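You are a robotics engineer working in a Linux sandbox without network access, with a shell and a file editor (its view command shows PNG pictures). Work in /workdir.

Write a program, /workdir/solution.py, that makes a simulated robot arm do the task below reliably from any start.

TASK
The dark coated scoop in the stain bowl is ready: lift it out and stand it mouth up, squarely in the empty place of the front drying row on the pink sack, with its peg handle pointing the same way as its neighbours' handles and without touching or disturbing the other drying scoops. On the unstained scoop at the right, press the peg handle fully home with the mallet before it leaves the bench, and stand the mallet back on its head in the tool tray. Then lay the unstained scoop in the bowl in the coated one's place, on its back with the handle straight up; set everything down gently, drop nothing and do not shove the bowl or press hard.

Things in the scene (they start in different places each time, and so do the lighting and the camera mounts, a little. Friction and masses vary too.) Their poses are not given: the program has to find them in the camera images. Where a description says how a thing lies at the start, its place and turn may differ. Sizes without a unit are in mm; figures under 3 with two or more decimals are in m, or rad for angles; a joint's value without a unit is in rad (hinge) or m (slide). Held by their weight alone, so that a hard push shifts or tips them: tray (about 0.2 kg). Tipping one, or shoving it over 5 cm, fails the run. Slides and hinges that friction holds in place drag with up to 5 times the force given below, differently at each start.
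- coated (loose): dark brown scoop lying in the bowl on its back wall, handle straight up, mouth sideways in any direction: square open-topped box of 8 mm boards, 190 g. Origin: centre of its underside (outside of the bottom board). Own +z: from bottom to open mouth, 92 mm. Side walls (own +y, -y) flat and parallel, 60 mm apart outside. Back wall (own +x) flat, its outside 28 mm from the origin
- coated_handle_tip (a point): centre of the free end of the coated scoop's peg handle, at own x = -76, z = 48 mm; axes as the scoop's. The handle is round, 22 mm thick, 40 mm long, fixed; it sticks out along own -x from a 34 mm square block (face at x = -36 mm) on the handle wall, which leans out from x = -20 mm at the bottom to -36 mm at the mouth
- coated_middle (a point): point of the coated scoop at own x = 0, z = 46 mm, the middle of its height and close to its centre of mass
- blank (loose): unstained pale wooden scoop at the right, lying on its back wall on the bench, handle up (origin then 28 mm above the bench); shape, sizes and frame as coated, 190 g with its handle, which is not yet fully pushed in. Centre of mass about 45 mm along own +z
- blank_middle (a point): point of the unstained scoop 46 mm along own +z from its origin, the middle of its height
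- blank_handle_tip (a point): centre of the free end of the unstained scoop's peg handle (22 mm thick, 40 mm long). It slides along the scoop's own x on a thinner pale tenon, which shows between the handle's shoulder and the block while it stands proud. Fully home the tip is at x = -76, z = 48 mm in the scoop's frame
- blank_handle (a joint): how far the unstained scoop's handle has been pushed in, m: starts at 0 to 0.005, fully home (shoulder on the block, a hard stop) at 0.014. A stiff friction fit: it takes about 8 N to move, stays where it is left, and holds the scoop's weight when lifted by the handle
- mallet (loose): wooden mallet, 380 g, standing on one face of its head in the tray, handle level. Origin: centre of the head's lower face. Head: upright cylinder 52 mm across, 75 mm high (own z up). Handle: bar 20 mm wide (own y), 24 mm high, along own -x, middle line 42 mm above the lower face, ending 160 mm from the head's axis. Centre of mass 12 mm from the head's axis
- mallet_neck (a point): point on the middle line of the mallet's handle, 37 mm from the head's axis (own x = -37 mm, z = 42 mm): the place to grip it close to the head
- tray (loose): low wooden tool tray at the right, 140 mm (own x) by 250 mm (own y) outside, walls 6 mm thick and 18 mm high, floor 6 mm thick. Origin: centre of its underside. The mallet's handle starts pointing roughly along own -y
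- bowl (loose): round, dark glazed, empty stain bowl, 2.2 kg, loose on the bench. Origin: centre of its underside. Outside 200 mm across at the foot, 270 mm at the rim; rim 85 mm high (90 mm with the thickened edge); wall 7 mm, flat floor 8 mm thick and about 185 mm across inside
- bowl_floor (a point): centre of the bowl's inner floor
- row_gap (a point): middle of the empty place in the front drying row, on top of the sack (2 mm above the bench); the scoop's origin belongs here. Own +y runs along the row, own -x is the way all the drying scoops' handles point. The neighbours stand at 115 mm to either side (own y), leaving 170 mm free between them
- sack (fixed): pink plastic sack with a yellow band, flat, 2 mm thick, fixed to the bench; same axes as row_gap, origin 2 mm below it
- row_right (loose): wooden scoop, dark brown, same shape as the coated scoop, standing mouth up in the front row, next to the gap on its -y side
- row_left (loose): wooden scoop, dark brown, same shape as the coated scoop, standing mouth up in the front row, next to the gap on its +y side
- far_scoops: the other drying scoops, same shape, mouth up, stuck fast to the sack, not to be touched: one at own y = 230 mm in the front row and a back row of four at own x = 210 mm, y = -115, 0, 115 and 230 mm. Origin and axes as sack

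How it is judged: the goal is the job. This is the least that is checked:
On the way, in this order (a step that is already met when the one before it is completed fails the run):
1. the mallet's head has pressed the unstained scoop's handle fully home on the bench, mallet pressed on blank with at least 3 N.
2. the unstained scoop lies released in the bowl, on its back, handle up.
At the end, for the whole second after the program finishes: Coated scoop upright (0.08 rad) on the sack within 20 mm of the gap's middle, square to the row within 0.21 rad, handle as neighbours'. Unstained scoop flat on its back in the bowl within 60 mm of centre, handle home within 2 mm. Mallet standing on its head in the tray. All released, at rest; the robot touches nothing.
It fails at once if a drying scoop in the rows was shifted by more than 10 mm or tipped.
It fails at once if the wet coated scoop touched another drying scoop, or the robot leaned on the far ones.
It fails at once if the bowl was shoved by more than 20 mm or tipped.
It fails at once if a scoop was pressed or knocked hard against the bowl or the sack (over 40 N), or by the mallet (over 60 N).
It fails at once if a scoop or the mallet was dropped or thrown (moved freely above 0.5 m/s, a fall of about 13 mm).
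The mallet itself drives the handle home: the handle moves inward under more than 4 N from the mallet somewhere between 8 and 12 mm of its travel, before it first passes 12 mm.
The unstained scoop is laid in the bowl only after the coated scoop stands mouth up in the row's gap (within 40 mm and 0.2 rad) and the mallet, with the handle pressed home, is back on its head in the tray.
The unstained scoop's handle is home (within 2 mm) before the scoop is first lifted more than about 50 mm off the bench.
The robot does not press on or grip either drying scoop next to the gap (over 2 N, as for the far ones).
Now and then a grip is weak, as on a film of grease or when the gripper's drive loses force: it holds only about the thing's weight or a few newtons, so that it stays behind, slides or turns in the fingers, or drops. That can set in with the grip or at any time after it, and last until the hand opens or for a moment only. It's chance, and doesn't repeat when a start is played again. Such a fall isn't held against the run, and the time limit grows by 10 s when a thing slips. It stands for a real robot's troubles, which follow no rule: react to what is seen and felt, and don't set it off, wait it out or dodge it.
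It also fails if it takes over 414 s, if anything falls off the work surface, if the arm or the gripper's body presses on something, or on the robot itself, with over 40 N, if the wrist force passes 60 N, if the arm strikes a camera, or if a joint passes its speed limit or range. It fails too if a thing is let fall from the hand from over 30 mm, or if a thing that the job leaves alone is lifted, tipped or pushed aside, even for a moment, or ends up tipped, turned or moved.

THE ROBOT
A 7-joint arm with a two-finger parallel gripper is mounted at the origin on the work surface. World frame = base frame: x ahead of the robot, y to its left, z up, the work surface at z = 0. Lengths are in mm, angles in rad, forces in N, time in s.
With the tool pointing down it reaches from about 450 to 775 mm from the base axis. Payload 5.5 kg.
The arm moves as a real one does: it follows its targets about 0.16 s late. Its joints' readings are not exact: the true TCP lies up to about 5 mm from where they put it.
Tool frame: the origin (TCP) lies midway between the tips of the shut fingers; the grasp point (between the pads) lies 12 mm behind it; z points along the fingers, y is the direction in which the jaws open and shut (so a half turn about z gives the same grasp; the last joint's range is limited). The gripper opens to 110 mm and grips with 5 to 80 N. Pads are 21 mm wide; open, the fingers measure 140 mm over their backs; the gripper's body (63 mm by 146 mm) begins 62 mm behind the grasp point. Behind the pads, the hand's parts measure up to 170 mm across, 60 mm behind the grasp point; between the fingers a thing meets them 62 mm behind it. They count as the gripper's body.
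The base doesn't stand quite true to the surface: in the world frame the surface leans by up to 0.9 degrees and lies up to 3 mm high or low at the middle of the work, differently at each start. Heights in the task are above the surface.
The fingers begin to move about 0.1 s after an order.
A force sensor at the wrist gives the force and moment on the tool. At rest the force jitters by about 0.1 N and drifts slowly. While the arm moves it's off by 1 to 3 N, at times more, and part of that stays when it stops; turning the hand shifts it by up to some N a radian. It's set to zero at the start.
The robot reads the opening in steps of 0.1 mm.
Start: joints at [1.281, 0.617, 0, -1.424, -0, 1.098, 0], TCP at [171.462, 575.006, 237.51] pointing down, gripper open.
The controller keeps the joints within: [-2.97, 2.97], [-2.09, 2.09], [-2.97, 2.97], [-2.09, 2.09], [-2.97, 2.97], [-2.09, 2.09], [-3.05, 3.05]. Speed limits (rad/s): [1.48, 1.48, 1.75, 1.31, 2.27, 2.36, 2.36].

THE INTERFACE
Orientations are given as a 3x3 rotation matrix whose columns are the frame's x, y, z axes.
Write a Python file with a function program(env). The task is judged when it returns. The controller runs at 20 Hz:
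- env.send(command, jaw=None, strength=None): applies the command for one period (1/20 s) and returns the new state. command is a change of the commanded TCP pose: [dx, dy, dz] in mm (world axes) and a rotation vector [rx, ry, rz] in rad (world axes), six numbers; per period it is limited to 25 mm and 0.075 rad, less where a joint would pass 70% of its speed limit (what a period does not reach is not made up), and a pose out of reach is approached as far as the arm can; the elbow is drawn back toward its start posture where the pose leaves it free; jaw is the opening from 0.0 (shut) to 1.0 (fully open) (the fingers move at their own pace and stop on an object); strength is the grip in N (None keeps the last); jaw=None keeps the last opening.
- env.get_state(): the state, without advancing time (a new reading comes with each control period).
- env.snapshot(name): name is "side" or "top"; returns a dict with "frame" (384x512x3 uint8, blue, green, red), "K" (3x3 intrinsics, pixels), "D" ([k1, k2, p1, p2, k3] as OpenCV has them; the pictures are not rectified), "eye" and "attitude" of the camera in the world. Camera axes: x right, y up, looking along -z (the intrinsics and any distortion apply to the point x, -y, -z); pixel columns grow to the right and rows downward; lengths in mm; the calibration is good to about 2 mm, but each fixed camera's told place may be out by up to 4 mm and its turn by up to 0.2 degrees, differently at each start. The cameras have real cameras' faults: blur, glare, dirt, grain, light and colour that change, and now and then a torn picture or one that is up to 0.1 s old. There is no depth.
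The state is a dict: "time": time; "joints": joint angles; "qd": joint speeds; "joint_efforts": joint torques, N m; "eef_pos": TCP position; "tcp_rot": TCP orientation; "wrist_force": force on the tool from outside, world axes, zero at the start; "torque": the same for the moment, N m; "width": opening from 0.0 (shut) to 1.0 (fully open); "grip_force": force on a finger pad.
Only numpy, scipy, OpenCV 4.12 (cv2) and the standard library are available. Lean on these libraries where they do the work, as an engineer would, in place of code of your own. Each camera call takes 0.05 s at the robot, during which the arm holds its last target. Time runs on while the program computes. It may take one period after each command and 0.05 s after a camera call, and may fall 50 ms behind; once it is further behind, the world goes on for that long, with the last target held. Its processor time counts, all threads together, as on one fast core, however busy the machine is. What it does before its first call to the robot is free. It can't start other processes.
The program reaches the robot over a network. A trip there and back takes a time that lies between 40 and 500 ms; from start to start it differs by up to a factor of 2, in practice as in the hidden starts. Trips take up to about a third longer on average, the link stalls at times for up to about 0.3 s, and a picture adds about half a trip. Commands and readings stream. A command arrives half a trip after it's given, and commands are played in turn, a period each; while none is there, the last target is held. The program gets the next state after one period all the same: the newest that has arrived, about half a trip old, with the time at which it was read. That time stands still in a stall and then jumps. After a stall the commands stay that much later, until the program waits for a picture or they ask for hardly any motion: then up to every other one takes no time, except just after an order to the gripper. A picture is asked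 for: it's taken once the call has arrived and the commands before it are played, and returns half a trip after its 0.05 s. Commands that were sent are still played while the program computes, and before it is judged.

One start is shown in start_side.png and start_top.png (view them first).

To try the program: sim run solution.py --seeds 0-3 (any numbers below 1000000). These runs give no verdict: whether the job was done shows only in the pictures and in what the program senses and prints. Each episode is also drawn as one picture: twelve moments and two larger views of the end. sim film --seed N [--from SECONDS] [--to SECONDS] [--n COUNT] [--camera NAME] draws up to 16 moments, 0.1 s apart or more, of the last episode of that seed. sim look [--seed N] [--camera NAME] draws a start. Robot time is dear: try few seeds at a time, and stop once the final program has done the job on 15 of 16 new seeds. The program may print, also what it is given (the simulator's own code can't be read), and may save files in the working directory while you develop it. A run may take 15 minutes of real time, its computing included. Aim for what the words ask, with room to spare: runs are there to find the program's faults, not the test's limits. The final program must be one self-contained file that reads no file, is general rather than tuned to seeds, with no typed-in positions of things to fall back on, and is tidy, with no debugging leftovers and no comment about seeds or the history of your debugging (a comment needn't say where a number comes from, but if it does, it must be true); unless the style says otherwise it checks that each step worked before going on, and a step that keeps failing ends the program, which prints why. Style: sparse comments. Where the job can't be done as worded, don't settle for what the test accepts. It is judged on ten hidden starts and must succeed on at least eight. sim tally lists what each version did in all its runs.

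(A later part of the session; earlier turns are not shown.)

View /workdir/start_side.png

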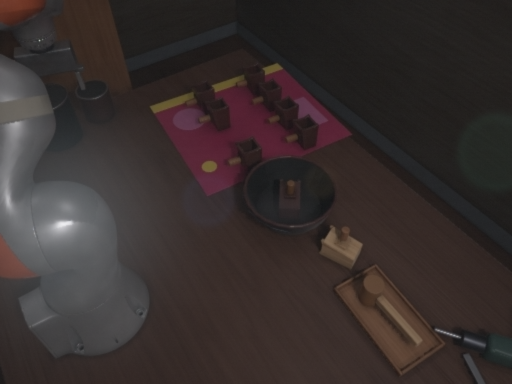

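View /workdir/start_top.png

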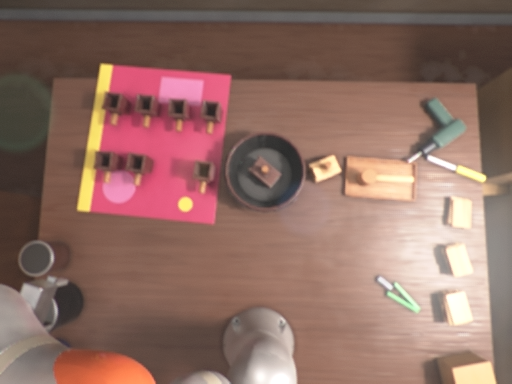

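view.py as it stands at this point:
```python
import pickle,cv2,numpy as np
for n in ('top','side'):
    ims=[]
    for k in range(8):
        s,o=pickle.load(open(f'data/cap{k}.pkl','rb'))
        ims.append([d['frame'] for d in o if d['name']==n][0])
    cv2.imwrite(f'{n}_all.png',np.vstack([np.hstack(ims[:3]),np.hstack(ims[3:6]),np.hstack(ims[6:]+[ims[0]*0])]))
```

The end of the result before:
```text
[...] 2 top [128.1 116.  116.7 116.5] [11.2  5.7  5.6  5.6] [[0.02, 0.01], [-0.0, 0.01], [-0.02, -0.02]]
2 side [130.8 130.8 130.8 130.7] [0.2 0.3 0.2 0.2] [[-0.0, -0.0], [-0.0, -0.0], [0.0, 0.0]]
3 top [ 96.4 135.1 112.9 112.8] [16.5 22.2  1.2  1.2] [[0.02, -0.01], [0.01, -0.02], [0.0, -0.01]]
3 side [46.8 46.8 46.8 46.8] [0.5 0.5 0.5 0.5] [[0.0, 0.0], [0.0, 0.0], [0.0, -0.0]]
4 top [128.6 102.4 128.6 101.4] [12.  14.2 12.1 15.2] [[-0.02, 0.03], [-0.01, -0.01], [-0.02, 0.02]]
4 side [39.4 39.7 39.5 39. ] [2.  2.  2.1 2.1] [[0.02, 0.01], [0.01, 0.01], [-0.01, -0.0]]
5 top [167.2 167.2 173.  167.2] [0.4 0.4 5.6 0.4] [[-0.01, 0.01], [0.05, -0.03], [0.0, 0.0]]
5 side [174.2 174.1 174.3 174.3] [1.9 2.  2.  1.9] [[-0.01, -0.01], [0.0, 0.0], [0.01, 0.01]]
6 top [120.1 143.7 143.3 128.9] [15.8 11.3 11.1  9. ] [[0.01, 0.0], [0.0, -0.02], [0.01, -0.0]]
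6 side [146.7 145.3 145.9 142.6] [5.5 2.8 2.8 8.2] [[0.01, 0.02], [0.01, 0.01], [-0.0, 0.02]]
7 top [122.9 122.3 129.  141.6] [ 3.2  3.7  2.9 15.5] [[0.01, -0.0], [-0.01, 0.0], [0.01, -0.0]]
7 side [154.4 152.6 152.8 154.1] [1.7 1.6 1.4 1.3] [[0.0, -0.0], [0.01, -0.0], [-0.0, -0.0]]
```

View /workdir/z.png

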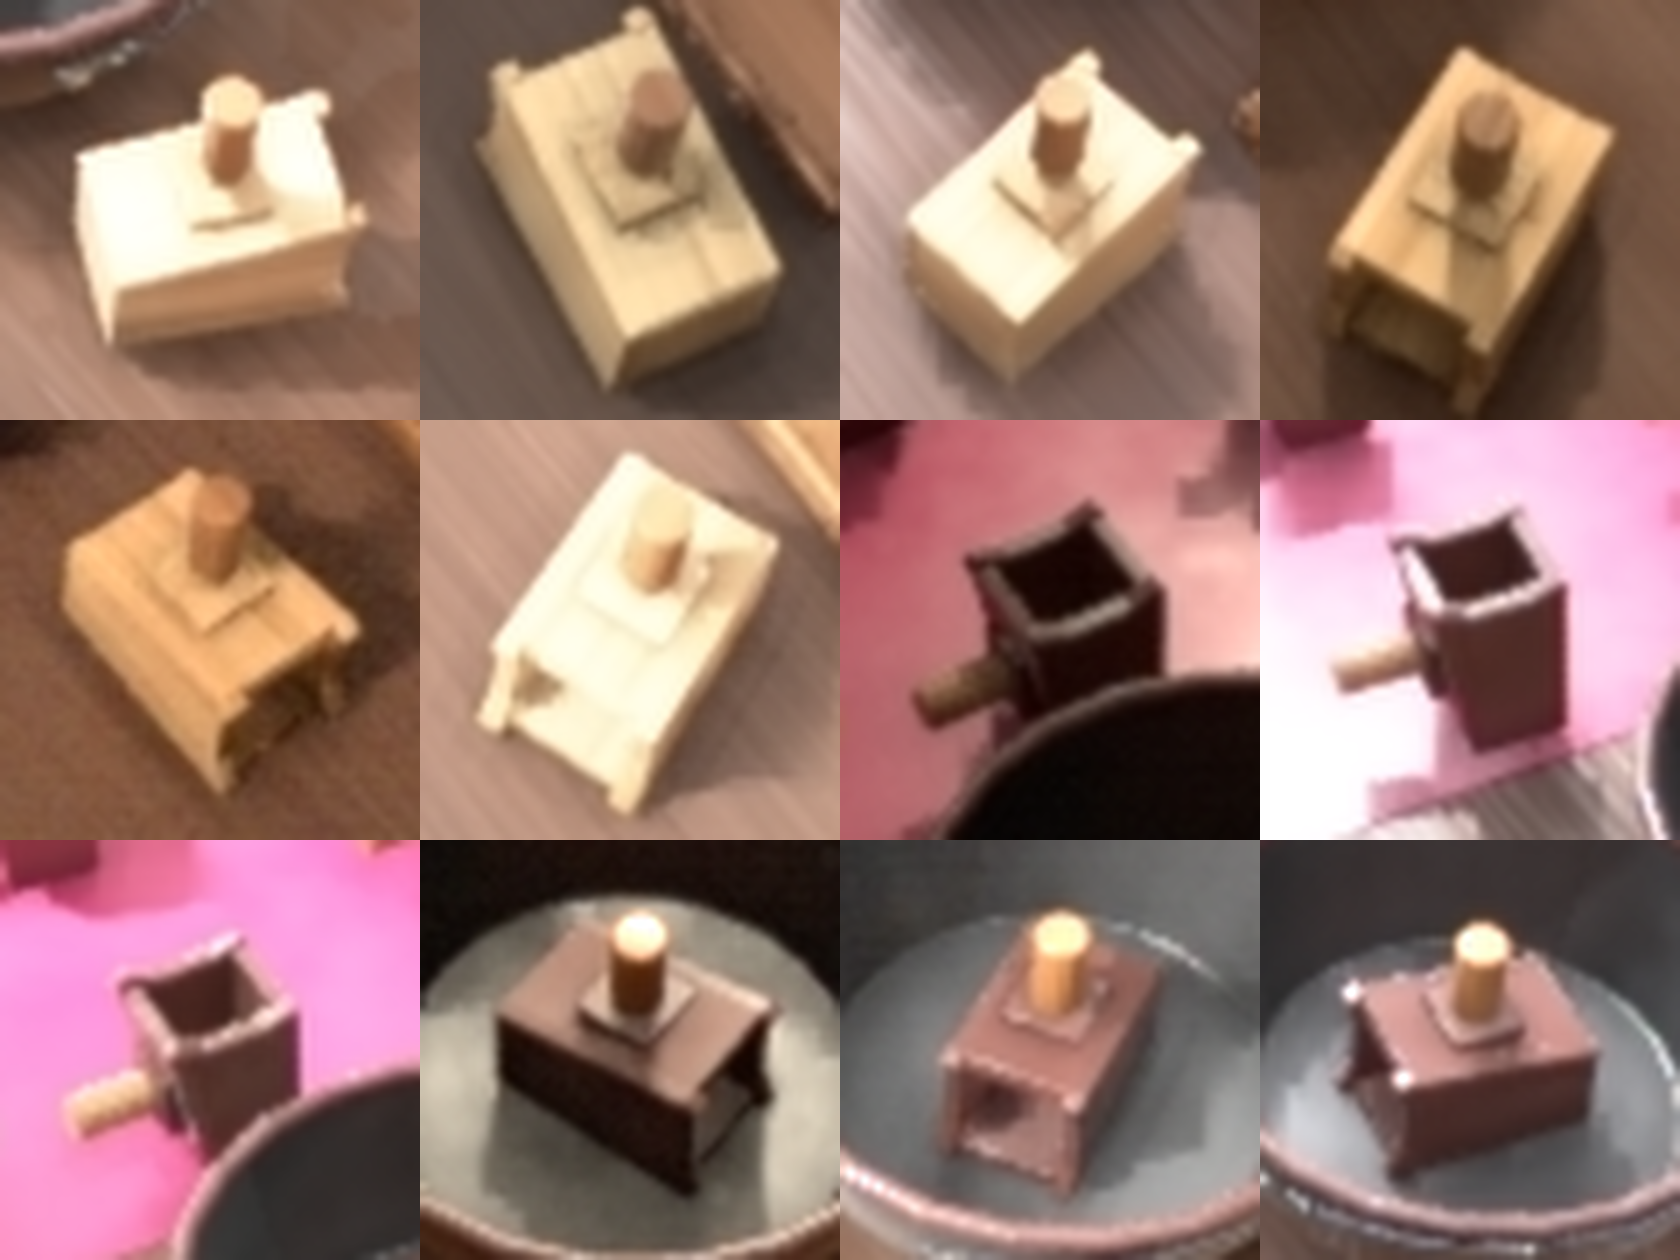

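```bash
cd /workdir; cat > vis.py <<'E'
import cv2, numpy as np
from scipy.spatial import ConvexHull
from scipy.spatial.transform import Rotation
cv2.setNumThreads(1)
X,Y,Z=np.eye(3)
def turn(axis, angle):
    return Rotation.from_rotvec(np.asarray(axis, float) * angle).as_matrix()
def pose(p=(0,0,0), R=np.eye(3)):
    T=np.eye(4); T[:3,:3]=R; T[:3,3]=p; return T
def apply(T,p): return np.asarray(p,float)@T[:3,:3].T+T[:3,3]

def box(xs, ys, zs):
    return np.array([(x, y, z) for x in xs for y in ys for z in zs], float)
def ring(radius, z, n=16):
    a = np.arange(n) * 2 * np.pi / n
    return np.c_[radius * np.cos(a), radius * np.sin(a), np.full(n, z)]

class Model:
    """Points along a thing's edges, and the convex solids that can hide them."""
    def __init__(self, solids, loops=(), spacing=4.0):
        self.planes, rows = [], []
        def add(a, b, n1, n2):
            length = np.linalg.norm(b - a)
            n = max(1, round(length / spacing))
            for s in (np.arange(n) + 0.5) / n:
                rows.append(np.r_[a + s * (b - a), (b - a) / length, n1, n2, length / n])
        for corners in solids:
            hull = ConvexHull(corners)
            self.planes.append(np.unique(hull.equations.round(5), axis=0))
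            for i, others in enumerate(hull.neighbors):
                for k, j in enumerate(others):
                    n1, n2 = hull.equations[[i, j], :3]
                    if i < j and n1 @ n2 < 0.999:
                        add(*corners[np.delete(hull.simplices[i], k)], n1, n2)
        for loop in loops:
            for a, b in zip(loop, np.roll(loop, -1, 0)):
                add(a, b, X, Y)
        rows = np.array(rows)
        self.points, self.tangents, self.n1, self.n2 = (rows[:, i:i + 3] for i in (0, 3, 6, 9))
        self.lengths = rows[:, 12]
        self.sharp = np.sum(self.n1 * self.n2, 1) < 0.7
    def visible(self, eye):
        rays = eye - self.points
        rays /= np.linalg.norm(rays, axis=1, keepdims=True)
        outline = np.sum(rays * self.n1, 1) * np.sum(rays * self.n2, 1) < 0
        seen = self.sharp | outline
        for planes in self.planes:
            seen &= ~blocked(self.points, rays, planes)
        return np.flatnonzero(seen), outline[seen]

def blocked(points, rays, planes):
    gap = points @ planes[:, :3].T + planes[:, 3] + 0.3
    rate = rays @ planes[:, :3].T + 1e-9
    t = -gap / rate
    return np.where(rate < 0, t, 0).max(1) < np.where(rate > 0, t, np.inf).min(1)

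def scoop(proud=0.0, top=86, ear=92):
    lean=lambda z:-20-16*z/92
    body = np.r_[box((-20, 28), (-30, 30), [0]), box((lean(top), 28), (-30, 30), [top])]
    ears = [box(xs, ys, (top-1, ear)) for xs in ((-36, -28), (20, 28)) for ys in ((-30, -22), (22, 30))]
    block = box((-36, -24), (-17, 17), (31, 65))
    peg = np.r_[ring(11, -36 - proud, 12), ring(11, -76 - proud, 12)][:, [2, 0, 1]] + (0, 0, 48)
    mouth = np.array([(-27, -22, top), (20, -22, top), (20, 22, top), (-27, 22, top)], float)
    return Model([body, block, peg] + ears, [mouth])
SCOOP=scoop(); PROUD=scoop(11.5)
MALLET=Model([np.r_[ring(26,0),ring(26,75)],box((-160,-24),(-10,10),(30,54))])
TRAY=Model([box((-70,70),(-125,125),(0,18))],[np.array([(-64,-119,18),(64,-119,18),(64,119,18),(-64,119,18.)])],spacing=8)
BOWL=Model([],[ring(127,87,48),ring(138,85,48),ring(93,8,36)],spacing=16)

class View:
    def __init__(self, shots):
        s=shots[0]
        self.K,self.eye=np.array(s['K'],float),np.array(s['eye'],float)
        self.M=self.K@np.diag([1,-1,-1])@np.asarray(s['attitude']).T
        F=np.array([d['frame'] for d in shots],np.float32)
        im=F.mean(0)
        mx,my=cv2.initUndistortRectifyMap(self.K,np.asarray(s['D'],float),None,self.K,im.shape[1::-1],cv2.CV_32FC1)
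        self.image=im=cv2.remap(im,mx,my,cv2.INTER_CUBIC,borderMode=cv2.BORDER_REPLICATE)
        lg=np.log(np.maximum(im,0)+0.25*im.mean())
        b,g,r=cv2.split(lg)
        ch=cv2.merge([(b+g+r)/3,1.2*(r-g),0.8*(g-b)])
        self.ch=ch
        self.fine=self.field(ch,0.6); self.coarse=cv2.GaussianBlur(self.fine,(0,0),0.9)
    def field(self,ch,sigma):
        ch=cv2.GaussianBlur(ch,(0,0),sigma)
        gx=cv2.Scharr(ch,-1,1,0,scale=1/32); gy=cv2.Scharr(ch,-1,0,1,scale=1/32)
        xx,yy,xy=(gx*gx).sum(2),(gy*gy).sum(2),(gx*gy).sum(2)
        e=xx+yy
        floor=max(0.012,2*np.sqrt(np.median(e)))
        local=cv2.GaussianBlur(e,(0,0),2.0)
        k=1/np.sqrt((e+floor**2)*(local+floor**2))
        return cv2.merge([(yy-xx)*k,-2*xy*k]).astype(np.float32)
    def pixels(self,p):
        h=(p-self.eye)@self.M.T
        return h[...,:2]/h[...,2:]
    def match(self,model,T,shifts,coarse=False,keep=None):
        idx,outline=model.visible(apply(np.linalg.inv(T),self.eye-shifts.mean(0)))
        if coarse: idx,outline=idx[::3],outline[::3]
        p=apply(T,model.points[idx]); mid=p+shifts.mean(0)
        d=self.pixels(mid+model.tangents[idx]@T[:3,:3].T)-self.pixels(mid)
        w=np.linalg.norm(d,axis=1)*model.lengths[idx]*np.where(outline,1,0.7)
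        a=2*np.arctan2(d[:,1],d[:,0])
        weights=(np.c_[np.cos(a),np.sin(a)]*(w/w.sum())[:,None]).astype(np.float32).ravel()
        hp=((p-self.eye)@self.M.T).astype(np.float32); hs=(shifts@self.M.T).astype(np.float32)
        u,v,z=(hs[:,k,None]+hp[:,k] for k in range(3))
        f=cv2.remap(self.coarse if coarse else self.fine,u/z,v/z,cv2.INTER_LINEAR)
        return f.reshape(len(shifts),-1)@weights

def grid(c,half,step):
    hx,hy=np.broadcast_to(half,2)
    xs,ys=np.arange(-hx,hx+.01,step),np.arange(-hy,hy+.01,step)
    g=np.stack(np.meshgrid(xs+c[0],ys+c[1],[0.],indexing='ij'),-1)[:,:,0]
    return g
def refine(views,model,rest,xy,yaw,span=.12):
    xys=[np.r_[xy[:2],0]]*2
    for half,step,sp in ((9,1.5,span),(2,.5,span/4)):
        best=None
        for a in yaw+np.linspace(-sp,sp,7 if span else 1):
            T=pose(R=turn(Z,a))@rest
            gs=[grid(c,half,step).reshape(-1,3) for c in xys]
            sc=[v.match(model,T,g) for v,g in zip(views,gs)]
            tot=[s.max() for s in sc]
            if best is None or sum(tot)>sum(best[0]): best=(tot,a,[g[s.argmax()] for g,s in zip(gs,sc)])
        tot,yaw,xys=best
    return best
def search(views,model,rest,c,half,yaws,step=5,n=4,span=.12):
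    g=grid(c,half,step); sh=g.reshape(-1,3)
    S=[]
    for a in yaws:
        T=pose(R=turn(Z,a))@rest
        m=[v.match(model,T,sh,True).reshape(g.shape[:2]) for v in views]
        S.append(m[0]+cv2.dilate(m[1],np.ones((3,3),np.uint8)))
    S=np.array(S); out=[]
    for _ in range(n):
        k,i,j=np.unravel_index(S.argmax(),S.shape); s0=S[k,i,j]
        if s0<0: break
        out.append(refine(views,model,rest,g[i,j],yaws[k],span)+(s0,))
        near=np.linalg.norm(g-g[i,j],axis=2)<20
        S[(np.cos(yaws-yaws[k])>np.cos(.5))[:,None,None]&near]=-1
    return sorted(out,key=lambda o:-sum(o[0]))
E
cat > t1.py <<'E'
from vis import *
import pickle,time,sys
ON_BACK=pose((-46,0,28),turn(Y,np.pi/2))
yaws=np.arange(48)*np.pi/24
def draw(im,v,model,T,col,s=4):
    idx,_=model.visible(apply(np.linalg.inv(T),v.eye))
    for u in v.pixels(apply(T,model.points[idx])): cv2.circle(im,tuple(((u+.5)*s-.5).round().astype(int).tolist()),1,col,-1)
res={}
for k in range(8):
    s,o=pickle.load(open(f'data/cap{k}.pkl','rb'))
    t=time.time()
    V=[View([d for d in o if d['name']==n][:3]) for n in('top','side')]
    R={}
    def rep(n,m,rest,r):
        print(k,n,round(time.time()-t,1),' | '.join(f"{np.round(x[0],2)} {x[1]%6.283:.2f} {x[2][0][:2]} d{(x[2][1]-x[2][0])[:2]}" for x in r[:3])); R[n]=(m,rest,r[0])
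    r=search(V,BOWL,pose(),(550,0),(250,600),np.zeros(1),n=2,span=0); rep('bowl',BOWL,pose(),r); b=r[0][2][0]
    rest=pose((0,0,8))@ON_BACK
    rep('coat',SCOOP,rest,search(V,SCOOP,rest,b,60,yaws))
    rep('tray',TRAY,pose(),r:=search(V,TRAY,pose(),(550,-300),(250,300),yaws[:24],n=2)); tr=r[0][2][0]
    rep('mall',MALLET,pose((0,0,6)),search(V,MALLET,pose((0,0,6)),tr,110,yaws))
    rep('blank',PROUD,ON_BACK,search(V,PROUD,ON_BACK,(550,-300),(250,300),yaws,n=6))
    res[k]={n:(x[1],x[2]) for n,x in R.items()}
    ims=[]
    for i,v in enumerate(V):
        im=cv2.resize((255*np.clip(v.image/np.percentile(v.image,99.8),0,1)).astype(np.uint8),None,fx=4,fy=4,interpolation=cv2.INTER_CUBIC)
        for n,(m,rest,x) in R.items(): draw(im,v,m,pose(x[2][i],turn(Z,x[1]))@rest,(255,0,0) if n!='coat' else (0,255,0))
        ims.append(im[(60,140)[i]*4:(300,380)[i]*4,800:1760])
    cv2.imwrite(f'o{k}.png',np.hstack(ims))
pickle.dump(res,open('res.pkl','wb'))
E
OMP_NUM_THREADS=1 python3 t1.py
```

```text
0 bowl 0.1 [0.86 0.83] 0.00 [564.    9.5] d[-2.  2.] | [0.58 0.7 ] 0.00 [556.    8.5] d[ 0. -9.]
0 coat 0.6 [0.68 0.54] 1.25 [564.5   7.5] d[-6.5 -4. ] | [0.64 0.54] 4.39 [564.5   6. ] d[-4.5 -1. ] | [0.28 0.36] 1.15 [553.  -15.5] d[-0.5  4. ]
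0 tray 1.6 [0.86 0.92] 0.04 [ 552.5 -432.5] d[-3.5 -1. ] | [0.72 0.69] 0.04 [ 552.5 -444. ] d[-2.5 -8.5]
0 mall 2.1 [0.91 0.88] 1.38 [ 552.5 -367.5] d[-4.  -1.5] | [0.85 0.64] 1.37 [ 554.5 -363.5] d[-3.  0.] | [0.67 0.63] 1.37 [ 552.  -376.5] d[-3.5  0. ]
0 blank 4.8 [0.6  0.69] 5.86 [ 539.  -189.5] d[-2.5 -2.5] | [0.65 0.52] 4.36 [565.   6.] d[-3.5 -1. ] | [0.66 0.51] 1.22 [565.5   7.5] d[-7.5 -5.5]
1 bowl 0.1 [0.76 0.69] 0.00 [629.   11.5] d[ 3.5 -3. ] | [0.62 0.59] 0.00 [615.5  13.5] d[  1.5 -11.5]
1 coat 0.4 [0.57 0.59] 4.54 [629.    9.5] d[-1. -8.] | [0.54 0.56] 1.44 [628.5   9.5] d[ -3. -11.] | [0.26 0.55] 1.42 [623.5 -19. ] d[ 1.5 16.5]
1 tray 1.1 [0.75 0.78] 3.06 [ 604.5 -287. ] d[-0.5 -6. ] | [0.75 0.78] 6.20 [ 604.  -286.5] d[ 0.  -6.5]
1 mall 1.4 [0.9  1.01] 1.55 [ 618.5 -230. ] d[  0. -10.] | [0.68 0.98] 1.55 [ 619. -241.] d[-0.5  0. ] | [0.78 0.55] 1.56 [ 617.5 -223. ] d[0.5 0. ]
1 blank 3.3 [0.54 0.86] 1.40 [ 463.5 -360.5] d[  0. -13.] | [0.4  0.85] 1.39 [ 462.5 -374. ] d[1. 0.] | [0.55 0.64] 4.48 [ 464.5 -365. ] d[ 0. -5.]
2 bowl 0.1 [0.58 0.85] 0.00 [648.5   8.5] d[5.5 4.5] | [0.42 0.85] 0.00 [654.   9.] d[0. 4.]
2 coat 0.4 [0.38 0.69] 2.92 [642.5   5.5] d[7. 3.] | [0.43 0.62] 6.06 [647.5   5.5] d[2. 3.] | [0.36 0.64] 2.91 [652.5   5. ] d[0.  3.5]
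2 tray 1.1 [0.44 0.75] 3.04 [ 647. -302.] d[2.5 1. ] | [0.35 0.68] 3.01 [ 645.5 -309. ] d[-1.5 -8. ]
2 mall 1.4 [0.66 1.  ] 0.83 [ 660. -252.] d[4. 1.] | [0.54 0.89] 0.83 [ 666.  -246.5] d[ 0.  -1.5] | [0.46 0.64] 0.83 [ 653. -261.] d[0.5 0. ]
2 blank 3.4 [0.54 0.73] 0.18 [ 482.  -179.5] d[6.5 0.5] | [0.35 0.58] 0.16 [ 494.  -177.5] d[0. 0.] | [0.43 0.44] 3.36 [ 477.5 -179.5] d[13.5  1. ]
3 bowl 0.1 [0.85 0.89] 0.00 [456. -70.] d[1.5 2. ] | [0.6  0.65] 0.00 [464. -71.] d[0.  0.5]
3 coat 0.4 [0.78 0.61] 5.11 [453.5 -72. ] d[ 2. -1.] | [0.62 0.57] 1.97 [454. -72.] d[ 2. -1.] | [0.32 0.24] 1.92 [ 463.5 -100. ] d[2.5 5. ]
3 tray 1.1 [0.76 0.85] 3.03 [ 604.5 -360. ] d[-8.5 -3.5] | [0.69 0.75] 3.03 [ 603.5 -369. ] d[-8.5 -2.5]
3 mall 1.4 [0.98 0.91] 1.53 [ 617.5 -299.5] d[-0.5  1. ] | [0.89 0.83] 1.52 [ 618.5 -296. ] d[0. 0.] | [0.89 0.7 ] 1.51 [ 620. -304.] d[-1.5  0. ]
3 blank 3.5 [0.78 0.59] 5.10 [453.5 -71.5] d[5.5 1.5] | [0.56 0.76] 3.62 [ 381. -332.] d[-1.5  0.5] | [0.47 0.69] 0.47 [ 391.  -327.5] d[-11.  -4.]
4 bowl 0.1 [0.88 0.67] 0.00 [429.5  15. ] d[2.  4.5] | [0.74 0.55] 0.00 [439.   15.5] d[ 0.5 -2.5]
4 coat 0.4 [0.73 0.45] 3.82 [428.5  14. ] d[ 1.  -0.5] | [0.75 0.4 ] 0.65 [428.  13.] d[ 0.5 -1.5] | [0.36 0.27] 0.71 [409.  -2.] d[ 2.5 -2.5]
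4 tray 1.1 [0.79 0.7 ] 6.25 [ 669.5 -247. ] d[-1. -2.] | [0.78 0.7 ] 3.10 [ 668. -248.] d[ 0.5 -1.5]
4 mall 1.4 [1.04 0.78] 1.71 [ 659.5 -180.5] d[ 1.  -2.5] | [0.89 0.7 ] 1.72 [ 659. -186.] d[1. 0.] | [0.63 0.53] 4.85 [ 684.5 -358. ] d[ 2. -8.]
4 blank 3.3 [0.6  0.54] 4.68 [ 471.5 -229. ] d[3.5 1. ] | [0.49 0.45] 1.54 [ 471.5 -223. ] d[ 4.  -5.5] | [0.49 0.27] 0.74 [421.  11.] d[ -7. -11.]
5 bowl 0.1 [0.89 0.77] 0.00 [651.5 -19. ] d[1.5 4. ] | [0.75 0.62] 0.00 [659.  -25.5] d[0. 1.]
5 coat 0.4 [0.75 0.67] 5.69 [653. -22.] d[-1.   2.5] | [0.59 0.34] 2.56 [654. -23.] d[-0.5  2.5] | [0.47 0.34] 5.73 [652.5 -28. ] d[-15. -10.]
5 tray 1.2 [0.91 0.86] 0.08 [ 525.5 -431. ] d[ 1.  -3.5] | [0.76 0.69] 0.09 [ 526. -439.] d[ 1.  -2.5]
5 mall 1.5 [0.91 0.66] 1.90 [ 511. -386.] d[ 2.  -4.5] | [0.84 0.56] 1.87 [ 514.5 -385.5] d[ 0.  -1.5] | [0.6  0.56] 1.89 [ 516. -395.] d[0. 0.]
5 blank 3.7 [0.76 0.52] 5.68 [653.5 -21.5] d[2. 6.] | [0.6 0.6] 5.88 [ 359.5 -366. ] d[ 2.  -2.5] | [0.6  0.33] 2.54 [655.5 -23. ] d[-4.   2.5]
6 bowl 0.1 [0.51 0.87] 0.00 [575.  -31.5] d[3.5 9. ] | [0.39 0.72] 0.00 [585.  -34.5] d[-1. 12.]
6 coat 0.5 [0.45 0.58] 0.50 [574. -33.] d[1. 4.] | [0.39 0.58] 3.65 [575.5 -32. ] d[2. 5.] | [0.24 0.54] 0.46 [579.  -27.5] d[0. 1.]
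6 tray 1.6 [0.42 0.94] 3.05 [ 628.5 -365. ] d[-0.5  4.5] | [0.42 0.94] 6.19 [ 628.5 -365. ] d[-0.5  4.5]
6 mall 2.0 [0.69 0.86] 1.04 [ 620. -328.] d[-0.5  3. ] | [0.55 0.72] 1.05 [ 622.5 -321. ] d[-1.5  0. ] | [0.51 0.59] 1.05 [ 614.5 -334. ] d[-1.  0.]
6 blank 4.9 [0.31 0.72] 0.35 [ 472. -334.] d[-5.  4.] | [0.39 0.63] 3.50 [ 469.  -335.5] d[-5.5  4.5] | [0.44 0.52] 0.52 [574.  -33.5] d[-1.   3.5]
7 bowl 0.1 [0.8  0.79] 0.00 [609.  -37.5] d[0.5 7.5] | [0.77 0.7 ] 0.00 [596.5 -36. ] d[2. 0.]
7 coat 0.6 [0.63 0.57] 6.10 [606.5 -37. ] d[-3.  5.] | [0.51 0.6 ] 2.99 [608. -37.] d[-6.  4.] | [0.48 0.57] 2.99 [600. -36.] d[0. 3.]
7 tray 1.6 [0.84 0.79] 0.03 [ 593.5 -353. ] d[8.5 4. ] | [0.77 0.74] 0.03 [ 611. -353.] d[-7.  4.]
7 mall 2.1 [0.93 0.75] 1.41 [ 609.5 -287. ] d[-2.5  1.5] | [0.6  0.44] 4.53 [ 578.  -473.5] d[-1.  13.5] | [0.56 0.39] 1.58 [ 541.5 -250. ] d[ -5. -10.]
7 blank 4.1 [0.51 0.76] 0.74 [ 430.5 -265.5] d[-3.   1.5] | [0.62 0.49] 3.88 [ 430.5 -265. ] d[ 7. 10.] | [0.54 0.55] 2.96 [610. -38.] d[-5.   8.5]
```

```bash
cd /workdir; python3 -c "
import cv2,numpy as np
cv2.imwrite('z.png',np.vstack([cv2.imread(f'o{k}.png') for k in (0,1)]))"
```

View /workdir/z.png

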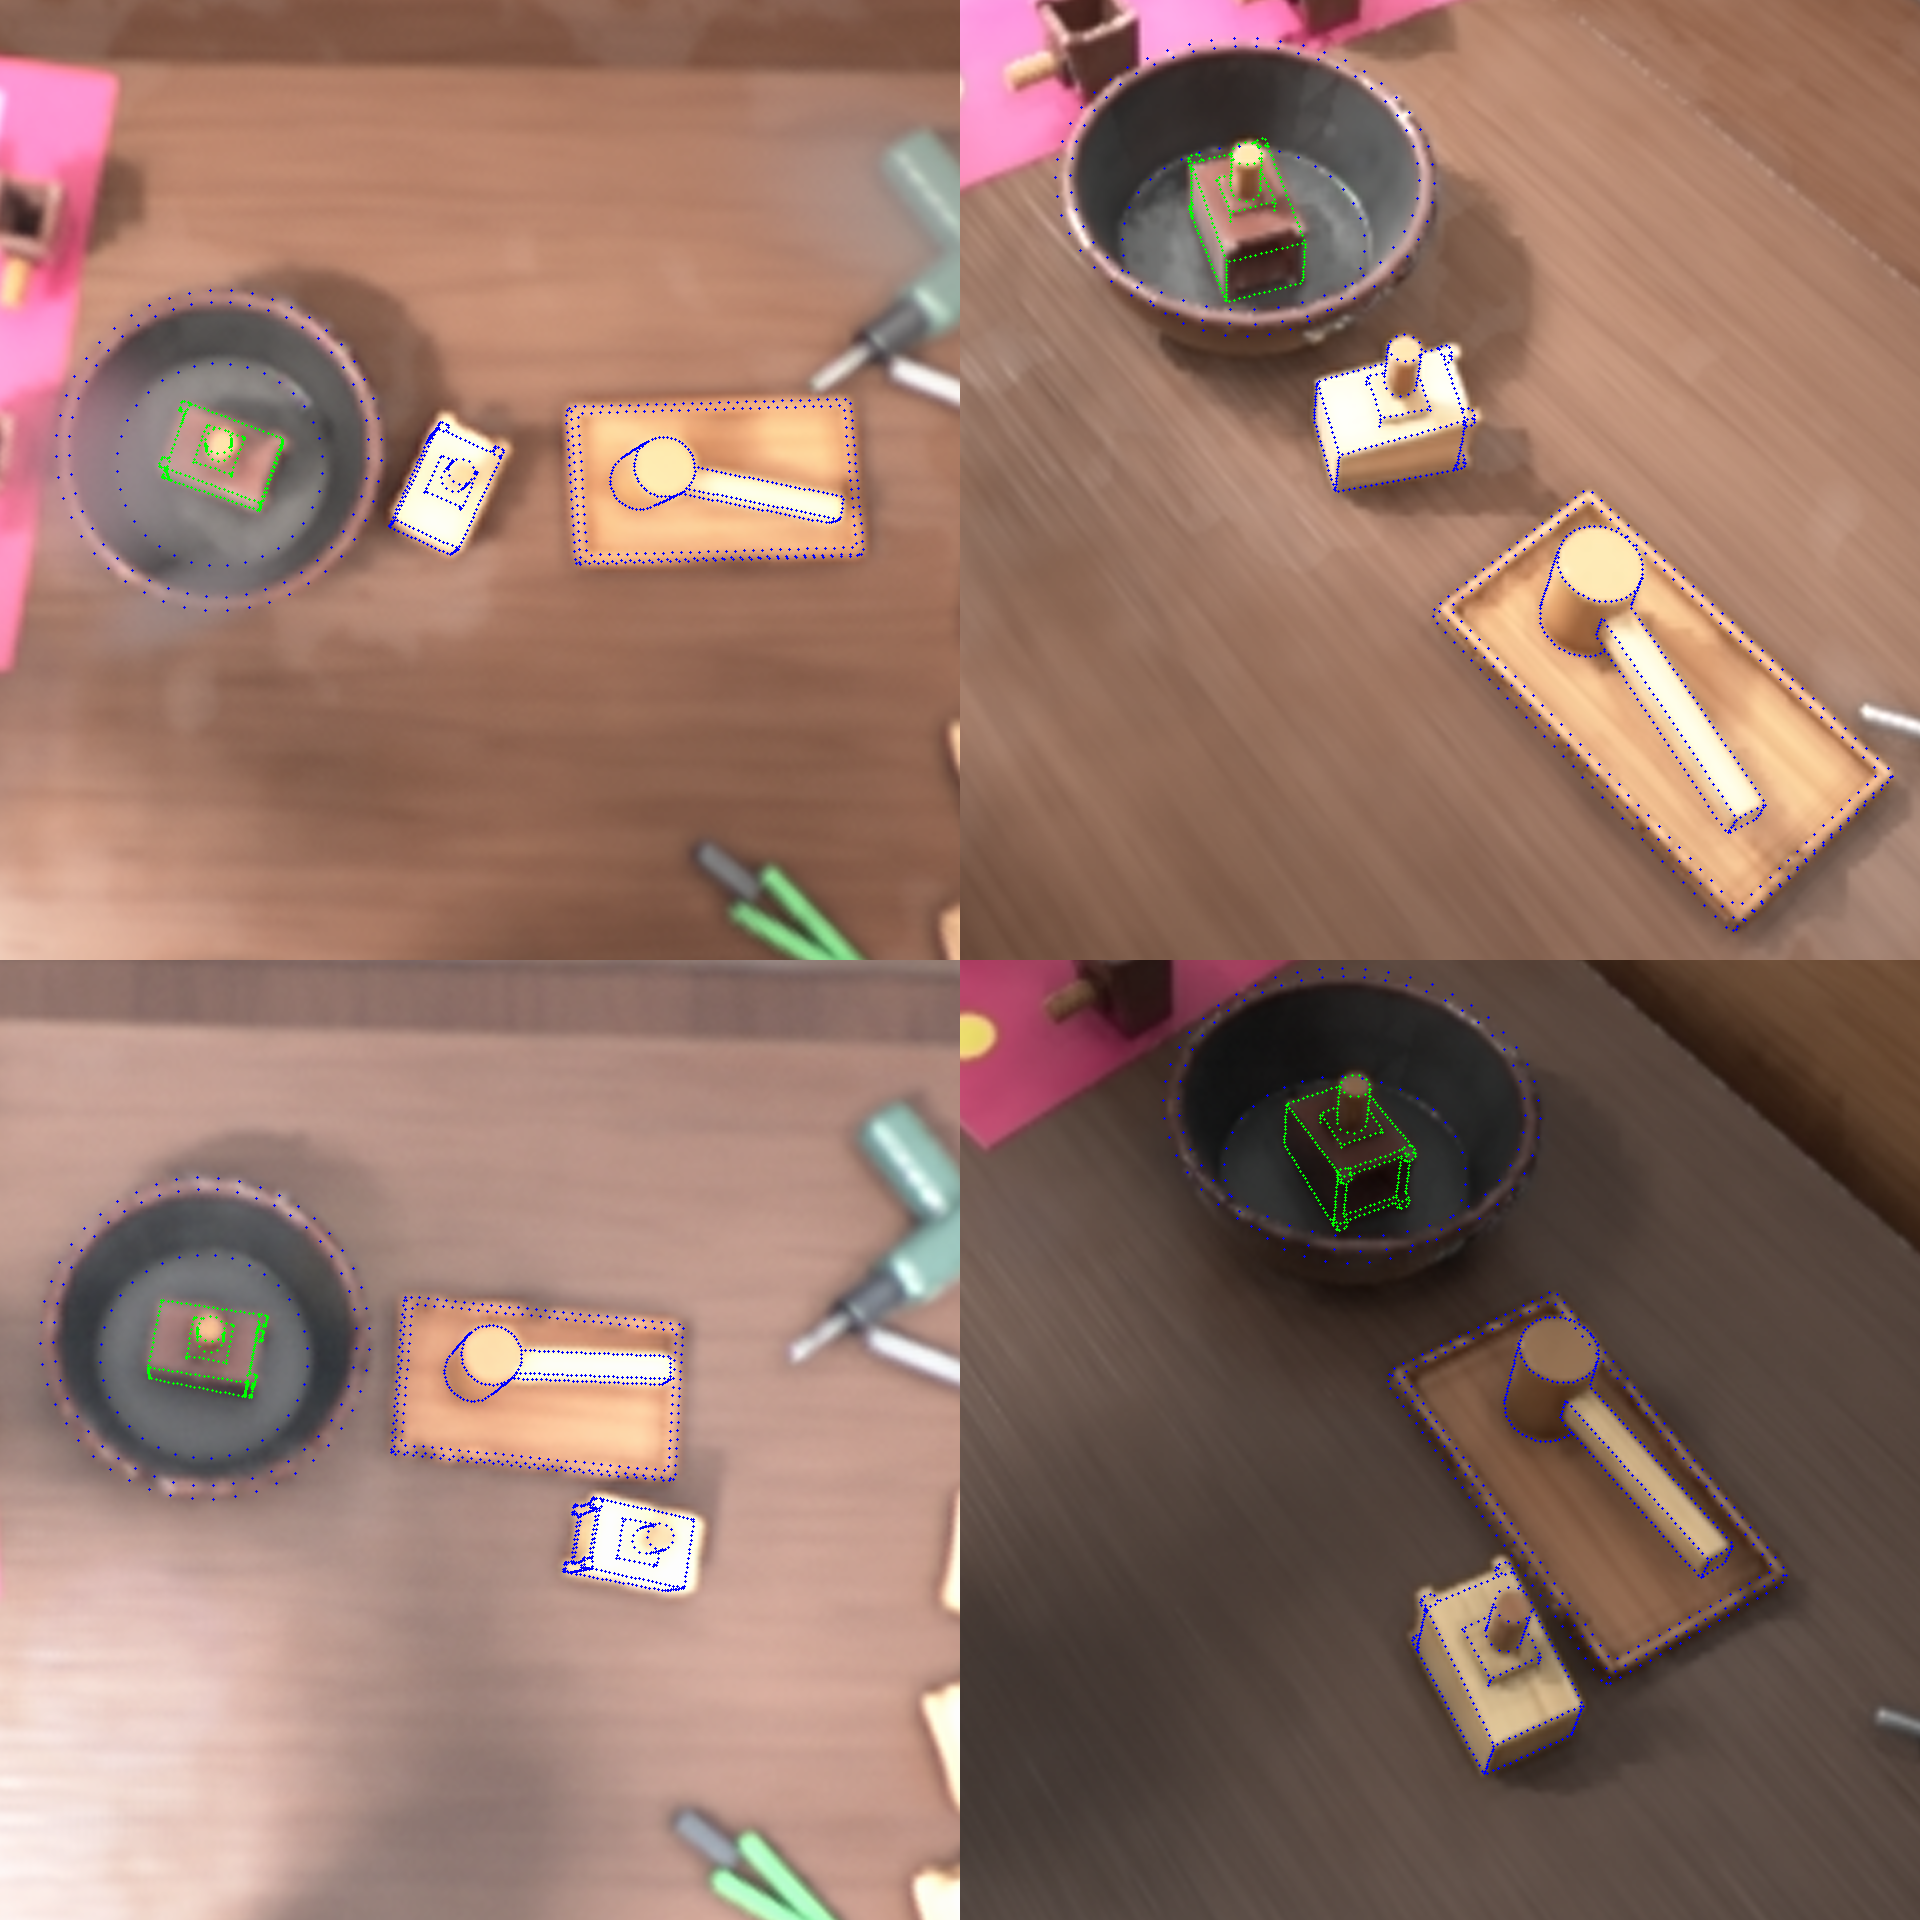

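```bash
cd /workdir; cat > t2.py <<'E'
from vis import *
import pickle,time,sys
ON_BACK=pose((-46,0,28),turn(Y,np.pi/2))
res=pickle.load(open('res.pkl','rb'))
truth={'coat':[4.39,4.54,2.92,5.11,3.82,5.69,3.65,2.99],'blank':[5.86,1.40,.18,3.62,4.68,5.88,3.5,.74]}
pos={'coat':[(564,7),(629,9),(645,5),(453,-72),(428,14),(653,-22),(574,-33),(607,-37)],'blank':[(539,-189),(463,-363),(482,-179),(381,-332),(471,-229),(359,-366),(470,-334),(430,-265)]}
VV=[]
for k in range(8):
    s,o=pickle.load(open(f'data/cap{k}.pkl','rb'))
    VV.append([View([d for d in o if d['name']==n][:3]) for n in('top','side')])
if __name__=='__main__':
  for top,ear in ((86,92),(90,96),(92,97),(92,100),(92,103),(94,102)):
    for n in truth:
        m=scoop(11.5*(n=='blank'),top,ear); rest=pose((0,0,8*(n=='coat')))@ON_BACK
        r=np.array([[refine(VV[k],m,rest,pos[n][k],truth[n][k]+f)[0] for f in (0,np.pi)] for k in range(8)])
        print(top,ear,n,r[:,0].mean(0).round(3),(r[:,0]-r[:,1]).T.round(2).tolist())
E
OMP_NUM_THREADS=1 python3 t2.py
```

```text
86 92 coat [0.595 0.592] [[-0.029999999329447746, 0.029999999329447746, -0.05999999865889549, 0.17000000178813934, -0.029999999329447746, 0.1599999964237213, -0.05999999865889549, -0.10999999940395355], [0.0, 0.029999999329447746, 0.07000000029802322, 0.03999999910593033, 0.05000000074505806, 0.33000001311302185, 0.009999999776482582, 0.03999999910593033]]
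86 92 blank [0.544 0.697] [[0.12999999523162842, -0.009999999776482582, 0.10999999940395355, 0.07999999821186066, 0.10999999940395355, 0.1899999976158142, 0.07999999821186066, -0.10999999940395355], [0.2800000011920929, 0.2199999988079071, 0.28999999165534973, 0.07000000029802322, 0.09000000357627869, 0.20999999344348907, -0.09000000357627869, 0.27000001072883606]]
90 96 coat [0.641 0.645] [[-0.0, 0.05999999865889549, -0.0, 0.11999999731779099, 0.03999999910593033, 0.1599999964237213, -0.05000000074505806, -0.05999999865889549], [0.05000000074505806, 0.03999999910593033, 0.15000000596046448, 0.09000000357627869, 0.05999999865889549, 0.2800000011920929, 0.05000000074505806, 0.11999999731779099]]
90 96 blank [0.592 0.791] [[0.12999999523162842, -0.019999999552965164, 0.10999999940395355, 0.10999999940395355, 0.07999999821186066, 0.17000000178813934, 0.07000000029802322, -0.03999999910593033], [0.3400000035762787, 0.3700000047683716, 0.36000001430511475, 0.11999999731779099, 0.15000000596046448, 0.30000001192092896, 0.10999999940395355, 0.3100000023841858]]
92 97 coat [0.654 0.648] [[0.0, 0.03999999910593033, 0.019999999552965164, 0.10000000149011612, 0.03999999910593033, 0.12999999523162842, -0.05000000074505806, -0.029999999329447746], [0.03999999910593033, 0.03999999910593033, 0.15000000596046448, 0.09000000357627869, 0.05000000074505806, 0.23000000417232513, 0.03999999910593033, 0.14000000059604645]]
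92 97 blank [0.616 0.787] [[0.14000000059604645, -0.019999999552965164, 0.09000000357627869, 0.09000000357627869, 0.07000000029802322, 0.15000000596046448, 0.03999999910593033, -0.029999999329447746], [0.30000001192092896, 0.3199999928474426, 0.3400000035762787, 0.10000000149011612, 0.15000000596046448, 0.25, 0.15000000596046448, 0.30000001192092896]]
92 100 coat [0.611 0.621] [[-0.009999999776482582, 0.03999999910593033, -0.0, 0.09000000357627869, 0.05999999865889549, 0.10999999940395355, -0.05000000074505806, -0.05999999865889549], [0.03999999910593033, 0.029999999329447746, 0.14000000059604645, 0.07000000029802322, 0.03999999910593033, 0.25, 0.05000000074505806, 0.12999999523162842]]
92 100 blank [0.587 0.758] [[0.15000000596046448, -0.029999999329447746, 0.14000000059604645, 0.11999999731779099, 0.07999999821186066, 0.1899999976158142, 0.09000000357627869, -0.029999999329447746], [0.3100000023841858, 0.3100000023841858, 0.3100000023841858, 0.10000000149011612, 0.10999999940395355, 0.25, 0.1599999964237213, 0.28999999165534973]]
92 103 coat [0.577 0.581] [[0.0, 0.05999999865889549, -0.009999999776482582, 0.09000000357627869, 0.03999999910593033, 0.12999999523162842, -0.07000000029802322, -0.05999999865889549], [0.029999999329447746, 0.009999999776482582, 0.10999999940395355, 0.03999999910593033, 0.03999999910593033, 0.2199999988079071, 0.05000000074505806, 0.07000000029802322]]
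92 103 blank [0.544 0.715] [[0.14000000059604645, -0.05999999865889549, 0.11999999731779099, 0.10000000149011612, 0.09000000357627869, 0.2199999988079071, 0.07000000029802322, -0.019999999552965164], [0.28999999165534973, 0.3100000023841858, 0.27000001072883606, 0.07999999821186066, 0.07999999821186066, 0.20999999344348907, 0.14000000059604645, 0.28999999165534973]]
94 102 coat [0.61  0.603] [[-0.0, 0.029999999329447746, 0.009999999776482582, 0.05999999865889549, 0.03999999910593033, 0.11999999731779099, -0.05000000074505806, -0.029999999329447746], [0.03999999910593033, 0.019999999552965164, 0.12999999523162842, 0.03999999910593033, 0.03999999910593033, 0.1599999964237213, 0.05999999865889549, 0.11999999731779099]]
94 102 blank [0.599 0.732] [[0.15000000596046448, -0.029999999329447746, 0.11999999731779099, 0.10000000149011612, 0.07999999821186066, 0.1899999976158142, 0.07999999821186066, -0.009999999776482582], [0.23000000417232513, 0.23000000417232513, 0.28999999165534973, 0.07999999821186066, 0.11999999731779099, 0.1899999976158142, 0.17000000178813934, 0.27000001072883606]]
```

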